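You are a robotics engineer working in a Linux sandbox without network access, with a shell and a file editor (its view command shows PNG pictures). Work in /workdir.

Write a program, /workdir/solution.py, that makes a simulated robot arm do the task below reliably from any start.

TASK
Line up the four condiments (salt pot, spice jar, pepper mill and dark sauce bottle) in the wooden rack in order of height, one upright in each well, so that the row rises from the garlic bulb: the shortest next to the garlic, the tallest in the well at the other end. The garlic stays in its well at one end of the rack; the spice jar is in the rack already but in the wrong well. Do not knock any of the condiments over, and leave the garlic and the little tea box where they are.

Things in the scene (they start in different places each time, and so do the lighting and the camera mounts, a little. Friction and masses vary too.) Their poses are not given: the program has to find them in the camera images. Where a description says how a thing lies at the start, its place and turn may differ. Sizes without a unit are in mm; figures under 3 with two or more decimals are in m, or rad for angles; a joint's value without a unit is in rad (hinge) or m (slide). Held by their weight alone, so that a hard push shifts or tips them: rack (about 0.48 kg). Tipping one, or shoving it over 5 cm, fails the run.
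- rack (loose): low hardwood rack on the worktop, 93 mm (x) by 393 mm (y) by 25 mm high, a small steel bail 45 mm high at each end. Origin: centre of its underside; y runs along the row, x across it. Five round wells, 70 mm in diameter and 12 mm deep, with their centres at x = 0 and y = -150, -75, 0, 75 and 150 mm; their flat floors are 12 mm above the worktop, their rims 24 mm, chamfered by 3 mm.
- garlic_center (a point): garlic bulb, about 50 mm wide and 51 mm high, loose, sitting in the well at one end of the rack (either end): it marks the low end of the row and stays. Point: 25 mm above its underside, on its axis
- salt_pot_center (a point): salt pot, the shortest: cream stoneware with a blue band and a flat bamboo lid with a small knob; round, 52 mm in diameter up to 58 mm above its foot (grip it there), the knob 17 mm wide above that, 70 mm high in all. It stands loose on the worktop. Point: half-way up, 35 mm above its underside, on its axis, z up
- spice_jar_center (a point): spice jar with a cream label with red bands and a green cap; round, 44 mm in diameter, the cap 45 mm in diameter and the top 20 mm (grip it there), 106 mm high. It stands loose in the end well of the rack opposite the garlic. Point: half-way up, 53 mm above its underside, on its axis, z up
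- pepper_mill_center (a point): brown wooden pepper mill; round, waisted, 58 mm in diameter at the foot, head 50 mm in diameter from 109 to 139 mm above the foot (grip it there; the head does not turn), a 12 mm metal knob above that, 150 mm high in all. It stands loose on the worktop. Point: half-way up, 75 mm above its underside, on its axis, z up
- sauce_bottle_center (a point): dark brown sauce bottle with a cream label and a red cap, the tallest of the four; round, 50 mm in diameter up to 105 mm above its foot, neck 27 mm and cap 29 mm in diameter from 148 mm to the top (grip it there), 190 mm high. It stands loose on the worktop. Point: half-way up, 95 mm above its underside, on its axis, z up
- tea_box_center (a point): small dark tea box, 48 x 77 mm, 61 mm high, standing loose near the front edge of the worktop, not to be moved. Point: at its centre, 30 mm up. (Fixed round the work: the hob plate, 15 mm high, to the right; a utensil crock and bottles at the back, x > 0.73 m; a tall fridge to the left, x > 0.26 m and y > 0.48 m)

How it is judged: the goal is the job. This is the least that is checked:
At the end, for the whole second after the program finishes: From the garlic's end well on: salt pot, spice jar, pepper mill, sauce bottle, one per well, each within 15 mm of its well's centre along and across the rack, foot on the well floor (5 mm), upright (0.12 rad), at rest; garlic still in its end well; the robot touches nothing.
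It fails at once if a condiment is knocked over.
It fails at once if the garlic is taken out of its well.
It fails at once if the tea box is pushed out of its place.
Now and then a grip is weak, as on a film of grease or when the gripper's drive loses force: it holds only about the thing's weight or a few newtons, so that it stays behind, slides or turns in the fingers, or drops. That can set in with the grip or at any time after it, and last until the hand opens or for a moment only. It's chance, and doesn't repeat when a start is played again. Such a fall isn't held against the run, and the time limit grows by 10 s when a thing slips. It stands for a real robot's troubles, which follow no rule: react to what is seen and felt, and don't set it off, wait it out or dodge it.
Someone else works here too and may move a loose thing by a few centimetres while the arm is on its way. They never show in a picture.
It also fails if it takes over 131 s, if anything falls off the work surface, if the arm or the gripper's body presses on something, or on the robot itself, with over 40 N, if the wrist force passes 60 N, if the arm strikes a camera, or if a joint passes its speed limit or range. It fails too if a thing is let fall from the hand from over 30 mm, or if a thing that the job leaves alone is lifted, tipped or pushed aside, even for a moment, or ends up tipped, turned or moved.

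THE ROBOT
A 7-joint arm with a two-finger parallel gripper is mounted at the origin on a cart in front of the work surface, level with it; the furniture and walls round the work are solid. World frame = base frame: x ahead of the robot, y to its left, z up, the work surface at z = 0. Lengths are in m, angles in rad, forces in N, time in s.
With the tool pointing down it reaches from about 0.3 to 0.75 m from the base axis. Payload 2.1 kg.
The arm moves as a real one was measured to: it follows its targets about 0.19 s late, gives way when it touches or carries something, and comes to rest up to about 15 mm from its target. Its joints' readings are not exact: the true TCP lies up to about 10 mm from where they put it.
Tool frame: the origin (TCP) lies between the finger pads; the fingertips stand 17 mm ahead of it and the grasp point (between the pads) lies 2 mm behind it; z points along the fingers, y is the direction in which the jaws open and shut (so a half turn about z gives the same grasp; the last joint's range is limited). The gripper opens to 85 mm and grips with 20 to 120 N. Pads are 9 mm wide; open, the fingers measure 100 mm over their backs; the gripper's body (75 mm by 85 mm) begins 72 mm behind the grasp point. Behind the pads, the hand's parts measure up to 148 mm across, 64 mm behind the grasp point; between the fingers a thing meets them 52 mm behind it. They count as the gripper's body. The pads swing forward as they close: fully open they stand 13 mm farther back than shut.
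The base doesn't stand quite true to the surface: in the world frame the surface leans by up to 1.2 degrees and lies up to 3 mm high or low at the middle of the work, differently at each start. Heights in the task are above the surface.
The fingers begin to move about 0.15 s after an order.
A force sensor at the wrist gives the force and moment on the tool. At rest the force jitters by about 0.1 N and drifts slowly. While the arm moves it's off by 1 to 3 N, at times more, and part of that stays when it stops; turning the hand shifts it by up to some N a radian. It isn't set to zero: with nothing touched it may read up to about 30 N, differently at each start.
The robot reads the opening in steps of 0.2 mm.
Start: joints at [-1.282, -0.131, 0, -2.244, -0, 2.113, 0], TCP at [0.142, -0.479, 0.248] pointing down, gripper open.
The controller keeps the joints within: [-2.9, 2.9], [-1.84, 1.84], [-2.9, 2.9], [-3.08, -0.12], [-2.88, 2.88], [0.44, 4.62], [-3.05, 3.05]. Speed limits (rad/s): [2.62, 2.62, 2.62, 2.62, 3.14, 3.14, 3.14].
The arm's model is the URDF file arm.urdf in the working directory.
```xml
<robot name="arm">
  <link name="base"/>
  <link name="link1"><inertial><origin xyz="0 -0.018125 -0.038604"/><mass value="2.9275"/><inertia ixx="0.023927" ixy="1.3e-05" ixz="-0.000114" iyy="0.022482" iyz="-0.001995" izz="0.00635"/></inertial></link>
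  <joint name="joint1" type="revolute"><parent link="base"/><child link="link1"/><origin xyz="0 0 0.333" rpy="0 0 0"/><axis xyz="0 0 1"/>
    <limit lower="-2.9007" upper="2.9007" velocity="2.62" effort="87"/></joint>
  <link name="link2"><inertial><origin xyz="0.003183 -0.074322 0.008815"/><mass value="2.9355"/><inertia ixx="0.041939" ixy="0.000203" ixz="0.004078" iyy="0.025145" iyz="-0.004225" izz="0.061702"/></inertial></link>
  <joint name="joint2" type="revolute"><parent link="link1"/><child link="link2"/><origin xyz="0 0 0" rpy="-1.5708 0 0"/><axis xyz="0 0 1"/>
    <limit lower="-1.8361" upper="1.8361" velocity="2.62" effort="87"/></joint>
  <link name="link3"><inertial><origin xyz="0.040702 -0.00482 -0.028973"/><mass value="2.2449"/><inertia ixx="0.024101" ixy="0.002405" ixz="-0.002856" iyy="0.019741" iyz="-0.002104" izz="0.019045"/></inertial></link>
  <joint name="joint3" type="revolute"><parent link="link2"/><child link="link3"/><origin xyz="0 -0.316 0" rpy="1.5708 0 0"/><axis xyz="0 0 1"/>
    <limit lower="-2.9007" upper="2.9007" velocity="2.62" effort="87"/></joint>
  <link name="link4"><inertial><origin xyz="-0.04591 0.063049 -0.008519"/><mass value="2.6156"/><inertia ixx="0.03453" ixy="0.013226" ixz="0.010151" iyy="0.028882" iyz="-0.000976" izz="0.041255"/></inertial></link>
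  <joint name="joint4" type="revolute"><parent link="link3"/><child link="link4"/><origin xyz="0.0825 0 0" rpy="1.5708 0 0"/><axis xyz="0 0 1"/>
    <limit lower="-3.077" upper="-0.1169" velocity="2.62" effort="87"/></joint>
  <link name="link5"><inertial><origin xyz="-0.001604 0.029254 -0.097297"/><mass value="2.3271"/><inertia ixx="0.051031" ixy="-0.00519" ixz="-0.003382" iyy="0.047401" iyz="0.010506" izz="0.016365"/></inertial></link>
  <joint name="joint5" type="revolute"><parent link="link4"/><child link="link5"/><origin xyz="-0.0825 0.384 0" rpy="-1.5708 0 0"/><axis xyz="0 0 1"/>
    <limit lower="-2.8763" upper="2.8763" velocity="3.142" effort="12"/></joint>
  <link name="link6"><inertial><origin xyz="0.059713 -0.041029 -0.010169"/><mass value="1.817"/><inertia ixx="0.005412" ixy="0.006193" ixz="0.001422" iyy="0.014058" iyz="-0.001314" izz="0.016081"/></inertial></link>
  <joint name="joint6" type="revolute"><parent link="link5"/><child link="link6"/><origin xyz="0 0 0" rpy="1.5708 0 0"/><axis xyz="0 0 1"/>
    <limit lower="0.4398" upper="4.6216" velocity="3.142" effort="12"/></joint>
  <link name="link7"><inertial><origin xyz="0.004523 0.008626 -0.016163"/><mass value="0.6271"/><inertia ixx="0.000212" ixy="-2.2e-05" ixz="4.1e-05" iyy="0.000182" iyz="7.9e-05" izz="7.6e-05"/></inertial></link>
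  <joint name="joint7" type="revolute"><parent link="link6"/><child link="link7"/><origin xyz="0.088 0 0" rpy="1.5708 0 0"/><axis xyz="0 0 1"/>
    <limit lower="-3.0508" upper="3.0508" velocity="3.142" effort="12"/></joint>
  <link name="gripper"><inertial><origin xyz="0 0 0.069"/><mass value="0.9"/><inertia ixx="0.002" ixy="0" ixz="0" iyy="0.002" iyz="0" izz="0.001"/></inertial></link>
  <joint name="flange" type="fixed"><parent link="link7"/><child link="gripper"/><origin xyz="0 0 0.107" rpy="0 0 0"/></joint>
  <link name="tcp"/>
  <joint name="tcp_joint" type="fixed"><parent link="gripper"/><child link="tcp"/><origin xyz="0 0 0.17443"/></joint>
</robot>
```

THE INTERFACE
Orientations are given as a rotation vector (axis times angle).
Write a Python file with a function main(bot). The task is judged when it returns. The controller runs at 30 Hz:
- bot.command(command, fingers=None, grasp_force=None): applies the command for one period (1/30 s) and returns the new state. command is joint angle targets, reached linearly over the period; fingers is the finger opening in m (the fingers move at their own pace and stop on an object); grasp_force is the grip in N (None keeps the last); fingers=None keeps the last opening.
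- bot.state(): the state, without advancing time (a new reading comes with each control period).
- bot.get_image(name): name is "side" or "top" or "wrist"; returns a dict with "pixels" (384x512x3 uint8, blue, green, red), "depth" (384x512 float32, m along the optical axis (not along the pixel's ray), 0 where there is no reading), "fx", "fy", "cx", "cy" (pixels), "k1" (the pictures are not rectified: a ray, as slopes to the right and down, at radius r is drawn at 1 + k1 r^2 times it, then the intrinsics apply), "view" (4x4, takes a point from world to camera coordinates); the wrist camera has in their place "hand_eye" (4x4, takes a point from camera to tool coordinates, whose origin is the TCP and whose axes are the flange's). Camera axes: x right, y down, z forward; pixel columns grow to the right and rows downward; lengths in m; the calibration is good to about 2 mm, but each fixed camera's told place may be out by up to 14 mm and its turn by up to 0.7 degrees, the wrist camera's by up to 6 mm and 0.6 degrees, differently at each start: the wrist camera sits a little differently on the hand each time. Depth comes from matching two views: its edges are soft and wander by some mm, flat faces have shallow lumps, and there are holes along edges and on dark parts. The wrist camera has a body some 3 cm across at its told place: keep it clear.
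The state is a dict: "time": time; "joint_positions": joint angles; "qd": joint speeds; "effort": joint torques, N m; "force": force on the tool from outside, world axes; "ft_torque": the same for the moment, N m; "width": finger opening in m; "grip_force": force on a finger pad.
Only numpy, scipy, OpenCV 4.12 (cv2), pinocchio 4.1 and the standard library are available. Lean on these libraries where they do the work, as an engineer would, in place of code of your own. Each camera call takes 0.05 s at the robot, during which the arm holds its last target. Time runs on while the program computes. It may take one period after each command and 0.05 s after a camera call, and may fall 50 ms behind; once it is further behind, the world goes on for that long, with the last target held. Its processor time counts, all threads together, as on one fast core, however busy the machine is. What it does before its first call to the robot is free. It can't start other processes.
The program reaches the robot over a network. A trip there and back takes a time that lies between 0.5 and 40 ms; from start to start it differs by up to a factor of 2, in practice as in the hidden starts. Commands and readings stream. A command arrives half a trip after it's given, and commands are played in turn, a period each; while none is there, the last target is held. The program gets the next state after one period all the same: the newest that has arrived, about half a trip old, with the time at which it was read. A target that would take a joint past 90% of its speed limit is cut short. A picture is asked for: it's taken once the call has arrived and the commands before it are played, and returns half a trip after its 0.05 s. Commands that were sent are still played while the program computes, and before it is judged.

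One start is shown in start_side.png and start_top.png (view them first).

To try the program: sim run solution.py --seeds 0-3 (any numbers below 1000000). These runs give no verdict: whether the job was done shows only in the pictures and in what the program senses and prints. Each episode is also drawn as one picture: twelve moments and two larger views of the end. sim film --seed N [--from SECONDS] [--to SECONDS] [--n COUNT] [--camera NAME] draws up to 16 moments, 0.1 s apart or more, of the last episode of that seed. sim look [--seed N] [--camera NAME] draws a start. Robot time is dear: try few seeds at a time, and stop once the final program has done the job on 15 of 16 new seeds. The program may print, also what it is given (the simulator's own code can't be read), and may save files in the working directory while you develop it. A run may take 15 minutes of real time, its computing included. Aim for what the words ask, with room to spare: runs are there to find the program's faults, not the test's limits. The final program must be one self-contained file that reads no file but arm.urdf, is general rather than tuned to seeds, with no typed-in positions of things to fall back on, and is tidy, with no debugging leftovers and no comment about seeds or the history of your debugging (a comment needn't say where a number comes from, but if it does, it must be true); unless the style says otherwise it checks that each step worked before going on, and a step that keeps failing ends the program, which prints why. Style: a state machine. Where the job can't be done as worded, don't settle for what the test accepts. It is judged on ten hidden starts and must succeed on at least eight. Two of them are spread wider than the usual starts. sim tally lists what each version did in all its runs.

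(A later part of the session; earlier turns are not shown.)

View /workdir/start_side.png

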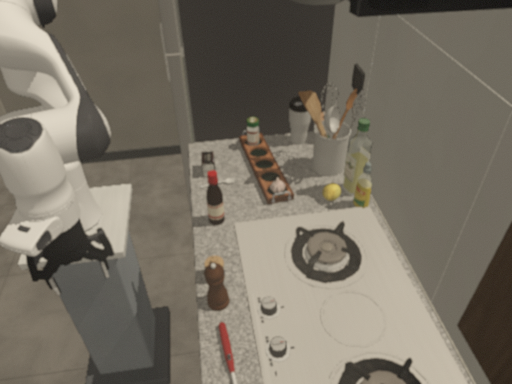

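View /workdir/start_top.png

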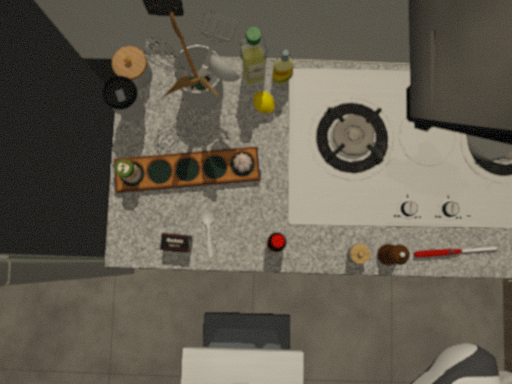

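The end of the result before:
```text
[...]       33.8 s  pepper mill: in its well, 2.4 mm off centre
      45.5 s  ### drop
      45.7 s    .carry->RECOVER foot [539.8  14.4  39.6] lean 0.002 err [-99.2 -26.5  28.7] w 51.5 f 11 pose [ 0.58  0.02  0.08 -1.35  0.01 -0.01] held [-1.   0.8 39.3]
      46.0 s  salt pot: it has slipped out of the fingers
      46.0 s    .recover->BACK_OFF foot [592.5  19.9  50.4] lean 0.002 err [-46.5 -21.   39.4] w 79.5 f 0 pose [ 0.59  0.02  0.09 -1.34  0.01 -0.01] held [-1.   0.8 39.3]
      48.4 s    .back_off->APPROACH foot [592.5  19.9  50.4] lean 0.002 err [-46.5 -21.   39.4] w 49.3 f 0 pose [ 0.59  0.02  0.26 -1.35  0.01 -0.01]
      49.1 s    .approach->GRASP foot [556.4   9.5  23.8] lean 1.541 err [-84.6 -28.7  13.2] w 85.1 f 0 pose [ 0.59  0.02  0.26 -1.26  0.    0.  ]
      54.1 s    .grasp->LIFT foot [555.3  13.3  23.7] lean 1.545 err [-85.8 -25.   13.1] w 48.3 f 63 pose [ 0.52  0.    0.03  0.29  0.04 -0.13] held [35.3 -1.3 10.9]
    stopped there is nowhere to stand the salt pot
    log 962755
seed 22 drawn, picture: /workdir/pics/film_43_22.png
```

```bash
cd /workdir; sed -n 1,560p solution.py
```

```bash
cd /workdir; sed -n 560,720p solution.py; wc solution.py
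```

```text
"""Line up four condiments in the rack so that the row rises from the garlic.

The top camera gives a rough map of the worktop. Everything the hand has to hit is then
measured again with the wrist camera, which is first calibrated against the shut fingers.
Poses are in the table frame: the base frame levelled so that the worktop is z = 0.
"""
from collections import deque
from dataclasses import dataclass
from enum import Enum, auto

import cv2
import numpy as np
import pinocchio as pin
from scipy.ndimage import map_coordinates, uniform_filter1d
from scipy.optimize import least_squares

cv2.setNumThreads(1)

DT = 1 / 30
UP = np.array([0.0, 0.0, 1.0])

# The rack. Wells are numbered from the garlic's (0) to the far end (4).
RACK_LENGTH, RACK_WIDTH = 0.393, 0.093
WELL_PITCH, WELL_RADIUS = 0.075, 0.035
WELL_FLOOR, WELL_LIP, WELL_RIM = 0.012, 0.021, 0.024
BAIL_HEIGHT, GARLIC_TOP = 0.045, 0.063
HOB_HEIGHT = 0.015

# The hand.
MAX_OPENING = 0.085
PAD_HALF_WIDTH = 0.0045
FINGERTIP = 0.017
GRIP_FORCE = 60.0
MAX_YAW = 2.3

# The part of the worktop that is mapped, and the part in which the arm can work.
MAP_MIN, MAP_MAX, MAP_CELL = np.array([0.10, -0.80]), np.array([0.95, 0.65]), 0.005
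WORK_MIN, WORK_MAX = np.array([0.28, -0.62]), np.array([0.73, 0.46])
FRIDGE_CORNER = np.array([0.26, 0.48])

TRAVEL_HEIGHT = 0.255   # of the TCP, when looking down on the things
CARRY_HEIGHT = 0.040    # of a carried thing's foot above the worktop
HOVER = 0.020           # of its foot above the floor it is about to be set on
FALLEN = 0.6            # a thing that leans more than this is gripped from the side
TIME_LIMIT = 131.0
MAX_TRIES = 10          # grips, slips and searches for any one thing


# ---------------------------------------------------------------------------- geometry

def unit(v):
    return v / np.linalg.norm(v)


def apply(transform, points):
    return points @ transform[:3, :3].T + transform[:3, 3]


def turn_between(a, b):
    """Rotation vector of the smallest turn that takes direction a to direction b."""
    axis = np.cross(a, b)
    sine = np.linalg.norm(axis)
    return axis * np.arctan2(sine, a @ b) / max(sine, 1e-12)


def pointing_down(yaw):
    c, s = np.cos(yaw), np.sin(yaw)
    return np.array([[c, s, 0.0], [s, -c, 0.0], [0.0, 0.0, -1.0]])


def make_pose(position, yaw, tilt=(0.0, 0.0)):
    """A tool pose is [x, y, z, yaw, tilt about x, tilt about y]."""
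    return np.r_[position, yaw, tilt[0], tilt[1]]


def pose_matrix(pose):
    matrix = np.eye(4)
    matrix[:3, :3] = pin.exp3(np.array([pose[4], pose[5], 0.0])) @ pointing_down(pose[3])
    matrix[:3, 3] = pose[:3]
    return matrix


def tool_axis(pose):
    return pose_matrix(pose)[:3, 2]


def shifted(pose, shift):
    return pose + np.r_[shift, 0.0, 0.0, 0.0]


def at_height(pose, z):
    return shifted(pose, (z - pose[2]) * UP)


def between(start, goal, count):
    return start + np.linspace(0, 1, count)[:, None] * (goal - start)


def disc(radius_in_cells):
    r = int(np.ceil(radius_in_cells))
    y, x = np.mgrid[-r:r + 1, -r:r + 1]
    return (np.hypot(x, y) <= radius_in_cells + 1e-6).astype(np.uint8)


def thin(points, count):
    return points[::max(1, len(points) // count)]


# ------------------------------------------------------------------------------ things

@dataclass
class Stance:
    """Where a round thing is: the centre of its underside and the direction of its axis."""
    foot: np.ndarray
    axis: np.ndarray

    def moved(self, transform):
        return Stance(apply(transform, self.foot), transform[:3, :3] @ self.axis)

    def at(self, height):
        return self.foot + height * self.axis

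    @property
    def lean(self):
        return np.arccos(np.clip(self.axis[2], -1.0, 1.0))


class Condiment:
    """A solid of revolution, given by its outline as (radius, height) pairs in mm."""
    STEP, PAD = 0.0005, 0.04

    def __init__(self, name, well, outline, grip_height, side_grip_height, top_colour):
        self.name, self.well = name, well
        self.outline = np.array(outline) / 1000
        self.radius, self.height = self.outline.max(axis=0)
        self.grip_height, self.side_grip_height = grip_height, side_grip_height
        self.top_colour = top_colour
        self.stance = None
        self.tries = 0

        corners = np.round((self.outline + [0, self.PAD]) / self.STEP).astype(np.int32)
        solid = np.zeros((int((self.height + 2 * self.PAD) / self.STEP), 160), np.uint8)
        cv2.fillPoly(solid, [corners], 1)
        outside = cv2.distanceTransform(1 - solid, cv2.DIST_L2, cv2.DIST_MASK_PRECISE)
        inside = cv2.distanceTransform(solid, cv2.DIST_L2, cv2.DIST_MASK_PRECISE)
        self.field = (outside - np.maximum(inside - 1, 0)) * self.STEP

    def width_at(self, height):
        return 2 * np.interp(height, self.outline[1:-1, 1], self.outline[1:-1, 0])

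    @property
    def fallen(self):
        return self.stance.lean > FALLEN

    @property
    def grip_point(self):
        return self.stance.at(self.side_grip_height if self.fallen else self.grip_height)

    @property
    def grip_width(self):
        return self.width_at(self.side_grip_height if self.fallen else self.grip_height)

    @property
    def opening(self):
        return min(MAX_OPENING, self.grip_width + 0.034)

    def distance(self, points, stance):
        """Signed distance of points from the surface."""
        offset = points - stance.foot
        z = offset @ stance.axis
        r = np.sqrt(np.maximum(np.einsum("ij,ij->i", offset, offset) - z * z, 0.0))
        cells = [(z + self.PAD) / self.STEP, r / self.STEP]
        return map_coordinates(self.field, cells, order=1, mode="nearest")

    def surface(self, stance, spacing=0.005, around=24):
        """Points spread over the surface."""
        run = np.r_[0, np.cumsum(np.linalg.norm(np.diff(self.outline, axis=0), axis=1))]
        stops = np.arange(spacing / 2, run[-1], spacing)
        r, z = (np.interp(stops, run, self.outline[:, k])[:, None] for k in (0, 1))
        angle = np.linspace(0, 2 * np.pi, around, endpoint=False)
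        local = np.stack([r * np.cos(angle), r * np.sin(angle), z + 0 * angle], axis=-1)
        return local.reshape(-1, 3) @ pin.exp3(turn_between(UP, stance.axis)).T + stance.foot


def make_condiments():
    jar = Condiment(
        "spice jar", 2,
        [(0, 0), (23, 0), (23, 65), (21.7, 79), (22.5, 86), (22.5, 105), (21, 106), (0, 106)],
        0.094, 0.068, lambda b, g, r: (g > 1.03 * r) & (g > 1.25 * b))
    sauce = Condiment(
        "sauce bottle", 4,
        [(0, 0), (25, 0), (25, 105), (24, 113), (22, 123), (17.5, 135), (14.5, 143), (13.5, 150),
         (15, 158), (14.5, 161), (14.5, 190), (0, 190)],
        0.168, 0.092, lambda b, g, r: r > 1.7 * g)
    pepper = Condiment(
        "pepper mill", 3,
        [(0, 0), (29, 0), (29, 12), (26, 17), (26.5, 35), (23, 50), (20, 62), (19, 72), (20.5, 85),
         (24, 102), (23, 108), (25, 121), (23, 129), (17, 135), (10, 138.5), (6, 139), (6, 148),
         (3, 150), (0, 150)],
        0.114, 0.114, lambda b, g, r: (r > 1.15 * g) & (r > 1.3 * b))
    salt = Condiment(
        "salt pot", 1, [(0, 0), (25, 0), (26, 10), (26, 58), (7, 58), (8.5, 67), (7, 70), (0, 70)],
        0.040, 0.036, lambda b, g, r: (r > 1.25 * b) & (g > 1.12 * b) & (g > 40))
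    return [jar, sauce, pepper, salt]


@dataclass
class Rack:
    """Centre of the rack's underside, and the heading of the row from the garlic onward."""
    centre: np.ndarray
    heading: float

    @property
    def axes(self):
        c, s = np.cos(self.heading), np.sin(self.heading)
        return np.array([[c, s], [-s, c]])

    def local(self, xy):
        return (xy - self.centre[:2]) @ self.axes.T

    def well(self, number):
        """Centre of a well's floor."""
        return self.centre + np.r_[(number - 2) * WELL_PITCH * self.axes[0], WELL_FLOOR]

    def off_well(self, xy):
        """Distance from the axis of the nearest well."""
        along, across = np.moveaxis(self.local(xy), -1, 0)
        nearest = np.clip(np.round(along / WELL_PITCH), -2, 2) * WELL_PITCH
        return np.hypot(along - nearest, across)

    def covers(self, xy, margin=0.0):
        half = np.array([RACK_LENGTH, RACK_WIDTH]) / 2
        return (np.abs(self.local(xy)) < half + margin).all(axis=-1)


def hand_points(opening):
    """Points over the leading faces of the fingers, links, body, camera and wrist (tool frame)."""
    def slab(xs, ys, z):
        return [(x, y, z) for x in xs for y in ys]

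    def both(ys):
        return np.r_[ys, -np.array(ys)]

    half = opening / 2
    points = slab([-0.005, 0.005], both([half, half + 0.008]), FINGERTIP - 0.003)
    points += slab([-0.010, 0.010], both([half + 0.018]), -0.008)
    points += slab([-0.015, 0.015], both([half + 0.015, half + 0.030]), -0.030)
    points += slab([-0.019, 0.0, 0.019], np.linspace(-0.074, 0.074, 9), -0.054)
    points += slab(np.linspace(-0.0375, 0.0375, 5), np.linspace(-0.0425, 0.0425, 5), -0.074)
    points += slab([-0.098, -0.078, -0.058], [-0.035, -0.015, 0.005], -0.135)
    points += slab([-0.103], [-0.035, -0.015, 0.005], -0.170)
    for radius, z in ((0.045, -0.125), (0.05, -0.174), (0.06, -0.22), (0.06, -0.28)):
        points += [(radius * np.cos(a), radius * np.sin(a), z) for a in np.arange(20) * np.pi / 10]
    for z in (-0.187, -0.23):
        points += [((out + side) / np.sqrt(2), (out - side) / np.sqrt(2), z)
                   for out in (0.06, 0.076, 0.092) for side in (-0.03, -0.015, 0.0, 0.015, 0.03)]
    return np.array(points)


# -------------------------------------------------------------------------- perception

class Lens:
    """A camera's intrinsics, with the ray through every pixel."""

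    def __init__(self, image):
        self.focal = np.array([image["fx"], image["fy"]])
        self.centre = np.array([image["cx"], image["cy"]])
        self.k1 = image["k1"]
        rows, columns = np.indices(image["depth"].shape)
        self.rays = self.ray(np.stack([columns, rows], axis=-1)).astype(np.float32)

    def ray(self, pixels):
        drawn = ((pixels - self.centre) / self.focal).astype(np.float32)
        radius2 = drawn[..., 0] ** 2 + drawn[..., 1] ** 2
        scale = 1.0
        for _ in range(4):
            scale = 1 / (1 + self.k1 * radius2 * scale ** 2)
        return np.concatenate([drawn * scale[..., None], np.ones_like(scale)[..., None]], axis=-1)

    def project(self, points):
        slopes = points[:, :2] / np.maximum(points[:, 2:], 1e-3)
        radius2 = np.minimum((slopes ** 2).sum(axis=1, keepdims=True), 2.0)
        return slopes * (1 + self.k1 * radius2) * self.focal + self.centre


class View:
    """One picture as points in the table frame; `valid` leaves out holes and the hand."""

    def __init__(self, image, lens, camera):
        self.lens, self.camera = lens, camera
        self.pixels, self.depth = image["pixels"], image["depth"]
        self.valid = self.depth > 0
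        self.points = self.points_in(camera)
        self.plane = np.zeros(3)

    def points_in(self, camera):
        return cv2.transform(self.lens.rays * self.depth[..., None], camera[:3])

    def ground(self, xy):
        """Height of the worktop as this picture shows it."""
        return xy @ self.plane[:2] + self.plane[2]

    def height(self, points):
        return points[..., 2] - self.ground(points[..., :2])

    def balance_colours(self):
        """Take the tint of the light out by making the worktop grey."""
        bare = self.valid[::4, ::4] & (np.abs(self.height(self.points[::4, ::4])) < 0.004)
        if bare.sum() > 200:
            tint = self.pixels[::4, ::4][bare].mean(axis=0) + 1
            self.pixels = cv2.transform(self.pixels, np.diag(tint.mean() / tint))

    def mask_hand(self, hand_eye, opening):
        x, y, z = cv2.split(self.points_in(hand_eye))
        fingers = (np.abs(x) < 0.03) & (np.abs(y) > opening / 2 - 0.002) & (z < FINGERTIP + 0.002)
        hand = self.valid & (np.abs(y) < 0.08) & (fingers | (z < -0.048))
        self.valid &= cv2.dilate(hand.astype(np.uint8), disc(2)) == 0

    def select(self, centre, reach):
        """Points and colours within a horizontal square about a place."""
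        low, high = np.r_[centre[:2] - reach, -0.03], np.r_[centre[:2] + reach, 0.45]
        inside = (cv2.inRange(self.points, low, high) > 0) & self.valid
        index = np.flatnonzero(inside)
        return self.points.reshape(-1, 3)[index], self.pixels.reshape(-1, 3)[index]


def fit_worktop(view, tolerance):
    """The plane z = ax + by + c near z = 0 with many points on it and none just beneath it."""
    points = view.points[::5, ::5][view.valid[::5, ::5]]
    points = points[(np.abs(points[:, 2]) < tolerance + 0.02) & (points[:, 0] > WORK_MIN[0])]
    points = thin(points, 1500).astype(float)
    if len(points) < 200:
        return None
    design, z = np.c_[points[:, :2], np.ones(len(points))], points[:, 2]
    trios = np.random.default_rng(0).integers(len(points), size=(200, 3))
    trios = trios[np.abs(np.linalg.det(design[trios])) > 1e-3]
    planes = np.linalg.solve(design[trios], z[trios][..., None])[..., 0]
    planes = planes[(np.abs(planes @ design.mean(axis=0)) < tolerance)
                    & (np.linalg.norm(planes[:, :2], axis=1) < 0.06)]
    if len(planes) == 0:
        return None
    error = z - planes @ design.T
    score = (np.abs(error) < 0.002).sum(axis=1) - 3 * (error < -0.006).sum(axis=1)
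    plane = planes[score.argmax()]
    for _ in range(3):
        on = np.abs(z - design @ plane) < 0.003
        plane = np.linalg.lstsq(design[on], z[on], rcond=None)[0]
    return plane if on.sum() > 150 else None


def levelling(plane, pivot):
    """The rigid motion, turning about the pivot, that takes a plane to z = 0."""
    normal = unit(np.r_[-plane[:2], 1.0])
    transform = np.eye(4)
    transform[:3, :3] = pin.exp3(turn_between(normal, UP))
    transform[:3, 3] = pivot - transform[:3, :3] @ pivot
    transform[2, 3] -= apply(transform, plane[2] * UP)[2]
    return transform


def fingertip_offset(image, lens):
    """How far the told camera place misplaces the shut fingers (tool frame), or None."""
    points = View(image, lens, image["hand_eye"]).points[image["depth"] > 0]
    points = points[(np.abs(points[:, :2]) < 0.02).all(axis=1) & (np.abs(points[:, 2] - 0.01) < 0.025)]
    if len(points) < 100:
        return None
    end = np.percentile(points[:, 2], 95)
    face = np.median(points[(points[:, 2] > end - 0.008) & (points[:, 2] < end - 0.001), 0])
    on_face = points[np.abs(points[:, 0] - face) < 0.0012]
    tip = np.percentile(on_face[on_face[:, 2] > end - 0.008, 2], 97) + 0.0015
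    band = on_face[(on_face[:, 2] > tip - 0.009) & (on_face[:, 2] < tip - 0.002)]
    if len(band) < 30:
        return None
    offset = np.array([face + PAD_HALF_WIDTH, np.percentile(band[:, 1], [3, 97]).mean(), tip - FINGERTIP])
    return offset if np.linalg.norm(offset) < 0.014 else None


def is_wood(pixels):
    blue, green, red = np.moveaxis(pixels.astype(np.float32), -1, 0)
    return (red > 1.2 * green + 2) & (red > 1.4 * blue)


def is_felt(pixels):
    _, green, red = np.moveaxis(pixels.astype(np.float32), -1, 0)
    return (red < 1.1 * green + 2) & (green < 110)


def search_rack(view, centre, reach, headings):
    """Slide and turn a plan of the rack over the picture; the best match and its score."""
    cell = 0.004
    size = 2 * int((RACK_LENGTH / 2 + 0.02 + reach) / cell) + 1
    points, colours = view.select(centre, size // 2 * cell)
    points, colours = thin(points, 40000), thin(colours, 40000)
    height = view.height(points)
    column, row = np.round((points[:, :2] - centre[:2]) / cell + size // 2).astype(int).T
    deck = (np.abs(height - WELL_RIM) < 0.007) & is_wood(colours)
    felt = (np.abs(height - WELL_FLOOR) < 0.006) & is_felt(colours)
    seen = np.zeros((size, size, 3), np.float32)
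    for channel, mask in enumerate((deck, felt, height < 0.006)):
        seen[row[mask], column[mask], channel] = 1

    nx, ny = (np.array([RACK_LENGTH, RACK_WIDTH]) / 2 / cell).astype(int) + 3
    grid = np.stack(np.meshgrid(np.arange(-nx, nx + 1), np.arange(-ny, ny + 1)), axis=-1) * cell
    model = Rack(np.zeros(3), 0.0)
    plan = np.zeros(grid.shape[:2] + (3,), np.float32)
    plan[:] = (-1, 0, 0)
    plan[model.covers(grid)] = (1, -1, -1)
    plan[model.off_well(grid) < WELL_RADIUS + 0.001] = (-1, 1, -1)

    slack = int(reach / cell)
    half = np.array([nx, ny]) + slack
    best = (-np.inf, None)
    for heading in headings:
        axes = Rack(centre, heading).axes
        warp = np.c_[axes.T, size // 2 - axes.T @ half]
        turned = cv2.warpAffine(seen, warp, tuple(2 * half + 1), flags=cv2.WARP_INVERSE_MAP | cv2.INTER_LINEAR)
        _, score, _, place = cv2.minMaxLoc(cv2.matchTemplate(turned, plan, cv2.TM_CCORR))
        if score > best[0]:
            xy = centre[:2] + (np.array(place) - slack) * cell @ axes
            best = (score, Rack(np.r_[xy, view.ground(xy)], heading))
    return best[1], best[0] * cell ** 2


def refine_rack(view, rack):
    """Fit the wells to the edges where their dark floors meet the wood; None if too few show."""
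    height = view.height(view.points)
    low = view.valid & (height > 0.006) & (height < 0.030)
    felt = (low & is_felt(view.pixels)).astype(np.uint8)
    felt = cv2.morphologyEx(felt, cv2.MORPH_OPEN, disc(1.5))
    wood = (low & is_wood(view.pixels)).astype(np.uint8)
    edge = (cv2.dilate(felt, disc(1.5)) & cv2.dilate(wood, disc(1.5))) > 0
    rays = thin(view.lens.rays[edge], 1200) @ view.camera[:3, :3].T
    eye = view.camera[:3, 3]
    fall = rays[:, 2] - rays[:, :2] @ view.plane[:2]
    # A pixel shows felt if its ray passes inside the well both at the lip and at the floor.
    hits = np.stack([eye[:2] + rays[:, :2] * ((level - view.height(eye)) / fall)[:, None]
                     for level in (WELL_FLOOR, WELL_LIP)])

    def misfit(x, hits):
        return Rack(x[:2], x[2]).off_well(hits).max(axis=0) - WELL_RADIUS - x[3]

    start = np.r_[rack.centre[:2], rack.heading, 0.0]
    hits = hits[:, np.abs(misfit(start, hits)) < 0.009]
    if hits.shape[1] < 100:
        return None
    prior = np.array([0.1, 0.1, 0.03, 2.0])
    x = least_squares(lambda x: np.r_[misfit(x, hits), prior * (x - start)], start,
                      loss="cauchy", f_scale=0.001, x_scale=[1, 1, 10, 1], max_nfev=15, ftol=1e-4).x
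    if (np.abs(misfit(x, hits)) < 0.002).sum() < 100:
        return None
    return Rack(np.r_[x[:2], view.ground(x[:2])], x[2])


def find_top(view, thing, centre, reach, rack):
    """A rough stance for a standing thing, from the colour and height of its top, or None."""
    cell = 0.004
    points, colours = view.select(centre, reach)
    height = view.height(points)
    tall = (height > thing.height - 0.03) & (points[:, :2] > WORK_MIN).all(axis=1)
    points, colours, height = points[tall], colours[tall], height[tall]
    index = ((points[:, :2] - centre[:2] + reach) / cell).astype(int)
    shape = (2 * np.broadcast_to(reach, 2) / cell).astype(int) + 2
    top = (height < thing.height + 0.022) & thing.top_colour(*colours.T.astype(np.float32))
    votes, taller = np.zeros(shape, np.float32), np.zeros(shape, np.float32)
    votes[tuple(index[top].T)] = 1
    taller[tuple(index[height > thing.height + 0.03].T)] = 1
    radius = thing.width_at(thing.grip_height) / 2
    kernel = disc((radius + 0.003) / cell).astype(np.float32)
    score = cv2.filter2D(votes - 3 * taller, -1, kernel / kernel.sum(), borderType=cv2.BORDER_CONSTANT)
    if score.max() < 0.12:
        return None
    xy = centre[:2] - reach + (np.array(np.unravel_index(score.argmax(), shape)) + 0.5) * cell
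    crown = height[np.linalg.norm(points[:, :2] - xy, axis=1) < radius]
    if len(crown) == 0:
        return None
    rise = WELL_FLOOR if rack.covers(xy) else np.percentile(crown, 98) - thing.height
    return Stance(np.r_[xy, view.ground(xy) + max(rise, 0.0)], UP)


def find_strays(view, terrain, centre, reach):
    """Clumps of points that the map does not account for, as (points, colours), largest first."""
    points, colours = view.select(centre, reach)
    height = view.height(points)
    stray = ((height > terrain.grown(0.012).at(points[:, :2]) + 0.010) & (height < 0.23)
             & (points[:, :2] > WORK_MIN + 0.03).all(axis=1))
    points, colours = points[stray], colours[stray]
    cells = terrain.cells(points[:, :2])
    mask = np.zeros(terrain.heights.shape, np.uint8)
    mask[cells] = 1
    mask = cv2.morphologyEx(cv2.morphologyEx(mask, cv2.MORPH_CLOSE, disc(1)), cv2.MORPH_OPEN, disc(1.5))
    _, labels, stats, _ = cv2.connectedComponentsWithStats(mask)
    areas = stats[:, cv2.CC_STAT_AREA]
    order = [label for label in np.argsort(-areas) if label > 0 and areas[label] >= 25]
    return [(points[labels[cells] == label], colours[labels[cells] == label]) for label in order[:3]]


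def guess_stances(thing, points, colours):
    """The stances, upright, leaning or lying, that best explain a clump of points."""
    top = thing.top_colour(*colours.T.astype(np.float32))
    to_top = points[top].mean(axis=0) - points.mean(axis=0) if top.sum() > 30 else np.zeros(3)
    points = thin(points, 300).astype(float)
    ranked = []
    for lean in (0.0, 0.35, 0.8, 1.25, 1.57, 1.85):
        for azimuth in np.arange(16 if lean else 1) * np.pi / 8:
            axis = np.r_[np.sin(lean) * np.cos(azimuth), np.sin(lean) * np.sin(azimuth), np.cos(lean)]
            if lean > FALLEN and axis @ to_top < np.linalg.norm(to_top) / 2 - 0.005:
                continue
            frame = pin.exp3(turn_between(UP, axis))
            low, high = np.percentile(points @ frame, [2, 98], axis=0)
            middle = frame @ np.r_[(low[:2] + high[:2]) / 2, high[2] - thing.height / 2]
            for sink in (0.0, 0.012):
                stance = Stance(middle - thing.height / 2 * axis - sink * np.sin(lean) * UP, axis)
                ranked.append((np.minimum(np.abs(thing.distance(points, stance)), 0.012).mean(), stance))
    return [stance for _, stance in sorted(ranked, key=lambda entry: entry[0])[:8]]


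def fit_stance(view, thing, guesses, rack, slide_only=False):
    """Fit the thing's shape to the depth points from each guess; the best that the picture bears out."""
    points, _ = view.select(guesses[0].at(thing.height / 2), thing.height / 2 + 0.04)
    points = thin(points, 20000).astype(float)
    floor = np.where(rack.covers(points[:, :2], 0.004), WELL_RIM + 0.005, 0.005)
    height = view.height(points)
    points = points[(height > floor) & (np.abs(height - HOB_HEIGHT) > 0.003)]
    best, best_score = None, 0.75
    for stance in guesses:
        for band, scale in ((0.016, 0.004), (0.005, 0.001)):
            near = thin(points[np.abs(thing.distance(points, stance)) < band], 600)
            if len(near) < 40:
                break
            stance = align_shape(thing, near, stance, scale, slide_only)
        else:
            score = agreement(view, thing, stance)
            if score > best_score:
                best, best_score = stance, score
            if score > 0.96:
                break
    return best


def align_shape(thing, points, start, scale, slide_only):
    sideways = pin.exp3(turn_between(UP, start.axis))[:, :2]

    def stance(x):
        axis = unit(start.axis + sideways @ x[3:])
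        return Stance(start.at(thing.grip_height) + x[:3] - thing.grip_height * axis, axis)

    prior = np.array([0.05, 0.05, 3.0, 1.0, 1.0] if slide_only else [0.05, 0.05, 0.05, 0.005, 0.005])
    fit = least_squares(lambda x: np.r_[thing.distance(points, stance(x)), prior * x], np.zeros(5),
                        loss="cauchy", f_scale=scale, x_scale=[0.01, 0.01, 0.01, 0.1, 0.1],
                        max_nfev=12, ftol=1e-3)
    return stance(fit.x)


def agreement(view, thing, stance):
    """Of the pixels the thing should fill, the share that shows its surface and not what is behind it."""
    model = apply(np.linalg.inv(view.camera), thing.surface(stance, 0.003, 48))
    column, row = np.round(view.lens.project(model)).astype(int).T
    inside = (row >= 0) & (row < view.depth.shape[0]) & (column >= 0) & (column < view.depth.shape[1])
    outline = np.zeros(view.depth.shape, np.uint8)
    outline[row[inside], column[inside]] = 1
```

```text
    outline[row[inside], column[inside]] = 1
    outline = cv2.erode(cv2.morphologyEx(outline, cv2.MORPH_CLOSE, np.ones((9, 9), np.uint8)), disc(1))
    points = thin(view.points[(outline > 0) & view.valid], 1500).astype(float)
    on = np.abs(thing.distance(points, stance)) < 0.003
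    eye = view.camera[:3, 3]
    across = np.linalg.norm(np.cross(points - eye, stance.axis), axis=1)
    in_front = across < np.linalg.norm(np.cross(stance.foot - eye, stance.axis)) - thing.radius - 0.01
    return on.sum() / max((on | ~in_front).sum(), 60)


class Terrain:
    """Height map of the worktop and of whatever stands on it."""

    def __init__(self, heights):
        self.heights = heights
        self.grown_maps = {}

    @classmethod
    def survey(cls, view, things):
        """The map of all that the top camera shows except the condiments."""
        points = view.points.reshape(-1, 3)
        hidden = np.zeros(len(points), np.uint8)
        for thing in things:
            near = np.flatnonzero((np.abs(points[:, :2] - thing.stance.foot[:2]) < 0.06).all(axis=1))
            near = near[points[near, 2] > thing.stance.foot[2] + 0.02]
            hidden[near[thing.distance(points[near], thing.stance) < 0.01]] = 1
        keep = view.valid & (cv2.dilate(hidden.reshape(view.valid.shape), disc(4)) == 0)
        depth = np.where(view.valid, view.depth, np.inf)
        points = view.points[keep & (view.depth - cv2.erode(depth, disc(3)) < 0.08)]
        points = points[(points[:, 0] > WORK_MIN[0] + 0.03) & (points[:, 2] < 0.5)]
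        terrain = cls(np.zeros(np.round((MAP_MAX - MAP_MIN) / MAP_CELL).astype(int), np.float32))
        terrain.add(points)
        return terrain

    def cells(self, xy):
        index = ((xy - MAP_MIN) / MAP_CELL).astype(int)
        return tuple(np.clip(index[..., k], 0, self.heights.shape[k] - 1) for k in (0, 1))

    def add(self, points):
        np.maximum.at(self.heights, self.cells(points[:, :2]), points[:, 2].astype(np.float32))

    def shifted(self, shift):
        return Terrain(np.roll(self.heights, np.round(shift / MAP_CELL).astype(int), axis=(0, 1)))

    def with_things(self, rack, things):
        terrain = Terrain(self.heights.copy())
        row, column = self.cells(FRIDGE_CORNER)
        terrain.heights[row:, column:] = 1.0
        local = np.mgrid[-0.215:0.216:0.004, -0.046:0.047:0.004].reshape(2, -1).T
        xy = rack.centre[:2] + local @ rack.axes
        z = np.where(np.abs(local[:, 0]) > RACK_LENGTH / 2 - 0.005, BAIL_HEIGHT, WELL_RIM)
        z[np.linalg.norm(xy - rack.well(0)[:2], axis=1) < 0.03] = GARLIC_TOP
        terrain.add(np.c_[xy, z])
        for thing in things:
            terrain.add(thing.surface(thing.stance, 0.003, 48))
        return terrain

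    def grown(self, margin):
        """The map with everything widened by a margin."""
        if margin not in self.grown_maps:
            self.grown_maps[margin] = Terrain(cv2.dilate(self.heights, disc(margin / MAP_CELL)))
        return self.grown_maps[margin]

    def relief(self, radius):
        """Maps of the lowest and the highest ground within a radius."""
        smooth, footprint = cv2.medianBlur(self.heights, 3), disc(radius / MAP_CELL)
        return Terrain(cv2.erode(smooth, footprint)), Terrain(cv2.dilate(smooth, footprint))

    def at(self, xy):
        return self.heights[self.cells(xy)]

    def lowest_height(self, xy, body):
        """How low the TCP may be at xy for the body (points relative to the TCP) to stay clear."""
        return (self.at(xy[..., None, :] + body[..., :2]) - body[..., 2]).max(axis=-1)

    def clearances(self, poses, body):
        """For each pose, the body's horizontal room, up to 30 mm."""
        points = np.array([apply(pose_matrix(pose), body) for pose in poses])
        room = np.zeros(len(poses))
        for margin in np.arange(1, 7) * 0.005:
            room[(points[..., 2] > self.grown(margin).at(points[..., :2]) + 0.004).all(axis=1)] = margin
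        return room


# ------------------------------------------------------------------------------ motion

class Arm:
    """Tracks tool poses through the arm's soft controller, with feed-forward and an integrator."""
    JOINT_STIFFNESS = np.diag([40.0, 30, 50, 25, 35, 25, 10])
    JOINT_DAMPING = np.diag([4.0, 6, 5, 5, 3, 2, 1])
    FLANGE_STIFFNESS = np.array([400.0, 400, 400, 15, 15, 15])
    FLANGE_DAMPING = np.array([37.0, 37, 37, 2, 2, 2])
    FRICTION = 0.7 * np.array([0.66, 0.85, 0.6, 0.8, 0.6, 0.8, 0.35])
    INTEGRAL_GAIN = 2.5
    ROTOR_INERTIA = np.diag([0.2, 0.2, 0.2, 0.2, 0.04, 0.04, 0.04])
    DELAY = 2
    SHOULDER_HEIGHT, REACH, WRIST_OFFSET, TOOL_LENGTH = 0.333, 0.707, 0.088, 0.281
    LOWER = np.array([-2.85, -1.8, -2.85, -3.03, -2.83, 0.49, -3.0])
    UPPER = np.array([2.85, 1.8, 2.85, -0.17, 2.83, 4.57, 3.0])

    def __init__(self):
        self.model = pin.buildModelFromUrdf("arm.urdf")
        self.data = self.model.createData()
        self.tcp, self.flange = self.model.getFrameId("tcp"), self.model.getFrameId("gripper")
        self.level = np.eye(4)
        self.torque = np.zeros(7)
        self.opening = MAX_OPENING
        self.forces = deque(maxlen=3)

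    def connect(self, bot):
        self.bot = bot
        self.state = bot.state()
        self.forces.append(self.state["force"])
        self.command = np.array(self.state["joint_positions"])
        self.pose = np.zeros(6)
        self.rebase()

    def tool(self, joints=None):
        pin.framesForwardKinematics(
            self.model, self.data, self.state["joint_positions"] if joints is None else joints)
        return self.level @ self.data.oMf[self.tcp].homogeneous

    @property
    def force(self):
        return np.mean(self.forces, axis=0)

    @property
    def width(self):
        return self.state["width"]

    def rebase(self):
        """Take the pose the arm is in as the one wanted."""
        tool = self.tool()
        tilt = turn_between(-UP, tool[:3, 2])
        heading = pin.exp3(-tilt) @ tool[:3, 0]
        turn = (np.arctan2(heading[1], heading[0]) - self.pose[3] + np.pi) % (2 * np.pi) - np.pi
        self.pose = make_pose(tool[:3, 3], self.pose[3] + turn, tilt)
        self.stride = np.zeros(6)
        self.wanted = deque([np.array(self.state["joint_positions"])] * (self.DELAY + 1), self.DELAY + 1)

    def solve(self, pose, joints):
        """Joint angles for a pose, or None. The third joint only helps out when the tool is tilted."""
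        goal, joints = pose_matrix(pose), joints.copy()
        tilted = np.linalg.norm(pose[4:]) > 0.15
        share = np.array([1.0, 1.0, 1.0 if tilted else 0.0, 1.0, 1.0, 1.0, 1.0])
        if not tilted:
            joints[2] -= np.clip(0.1 * joints[2], -0.015, 0.015)
        for _ in range(25):
            tool = self.tool(joints)
            error = np.array([goal[:3, 3] - tool[:3, 3], pin.log3(goal[:3, :3] @ tool[:3, :3].T)])
            if np.abs(error).max() < 2e-6:
                return joints if ((joints > self.LOWER) & (joints < self.UPPER)).all() else None
            jacobian = pin.computeFrameJacobian(self.model, self.data, joints, self.tcp, pin.LOCAL_WORLD_ALIGNED)
            step = share * np.linalg.lstsq(jacobian * share, (error @ self.level[:3, :3]).ravel(), rcond=1e-3)[0]
            joints += step * min(1.0, 0.5 / np.abs(step).max())
        return None

    def within_reach(self, pose):
        """The pose, drawn in towards the base if it would stretch the elbow straight."""
        wrist = pose[:3] - self.TOOL_LENGTH * tool_axis(pose)
        limit = self.WRIST_OFFSET + np.sqrt(max(self.REACH ** 2 - (wrist[2] - self.SHOULDER_HEIGHT) ** 2, 0.0))
 1403  7423 66412 solution.py
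```

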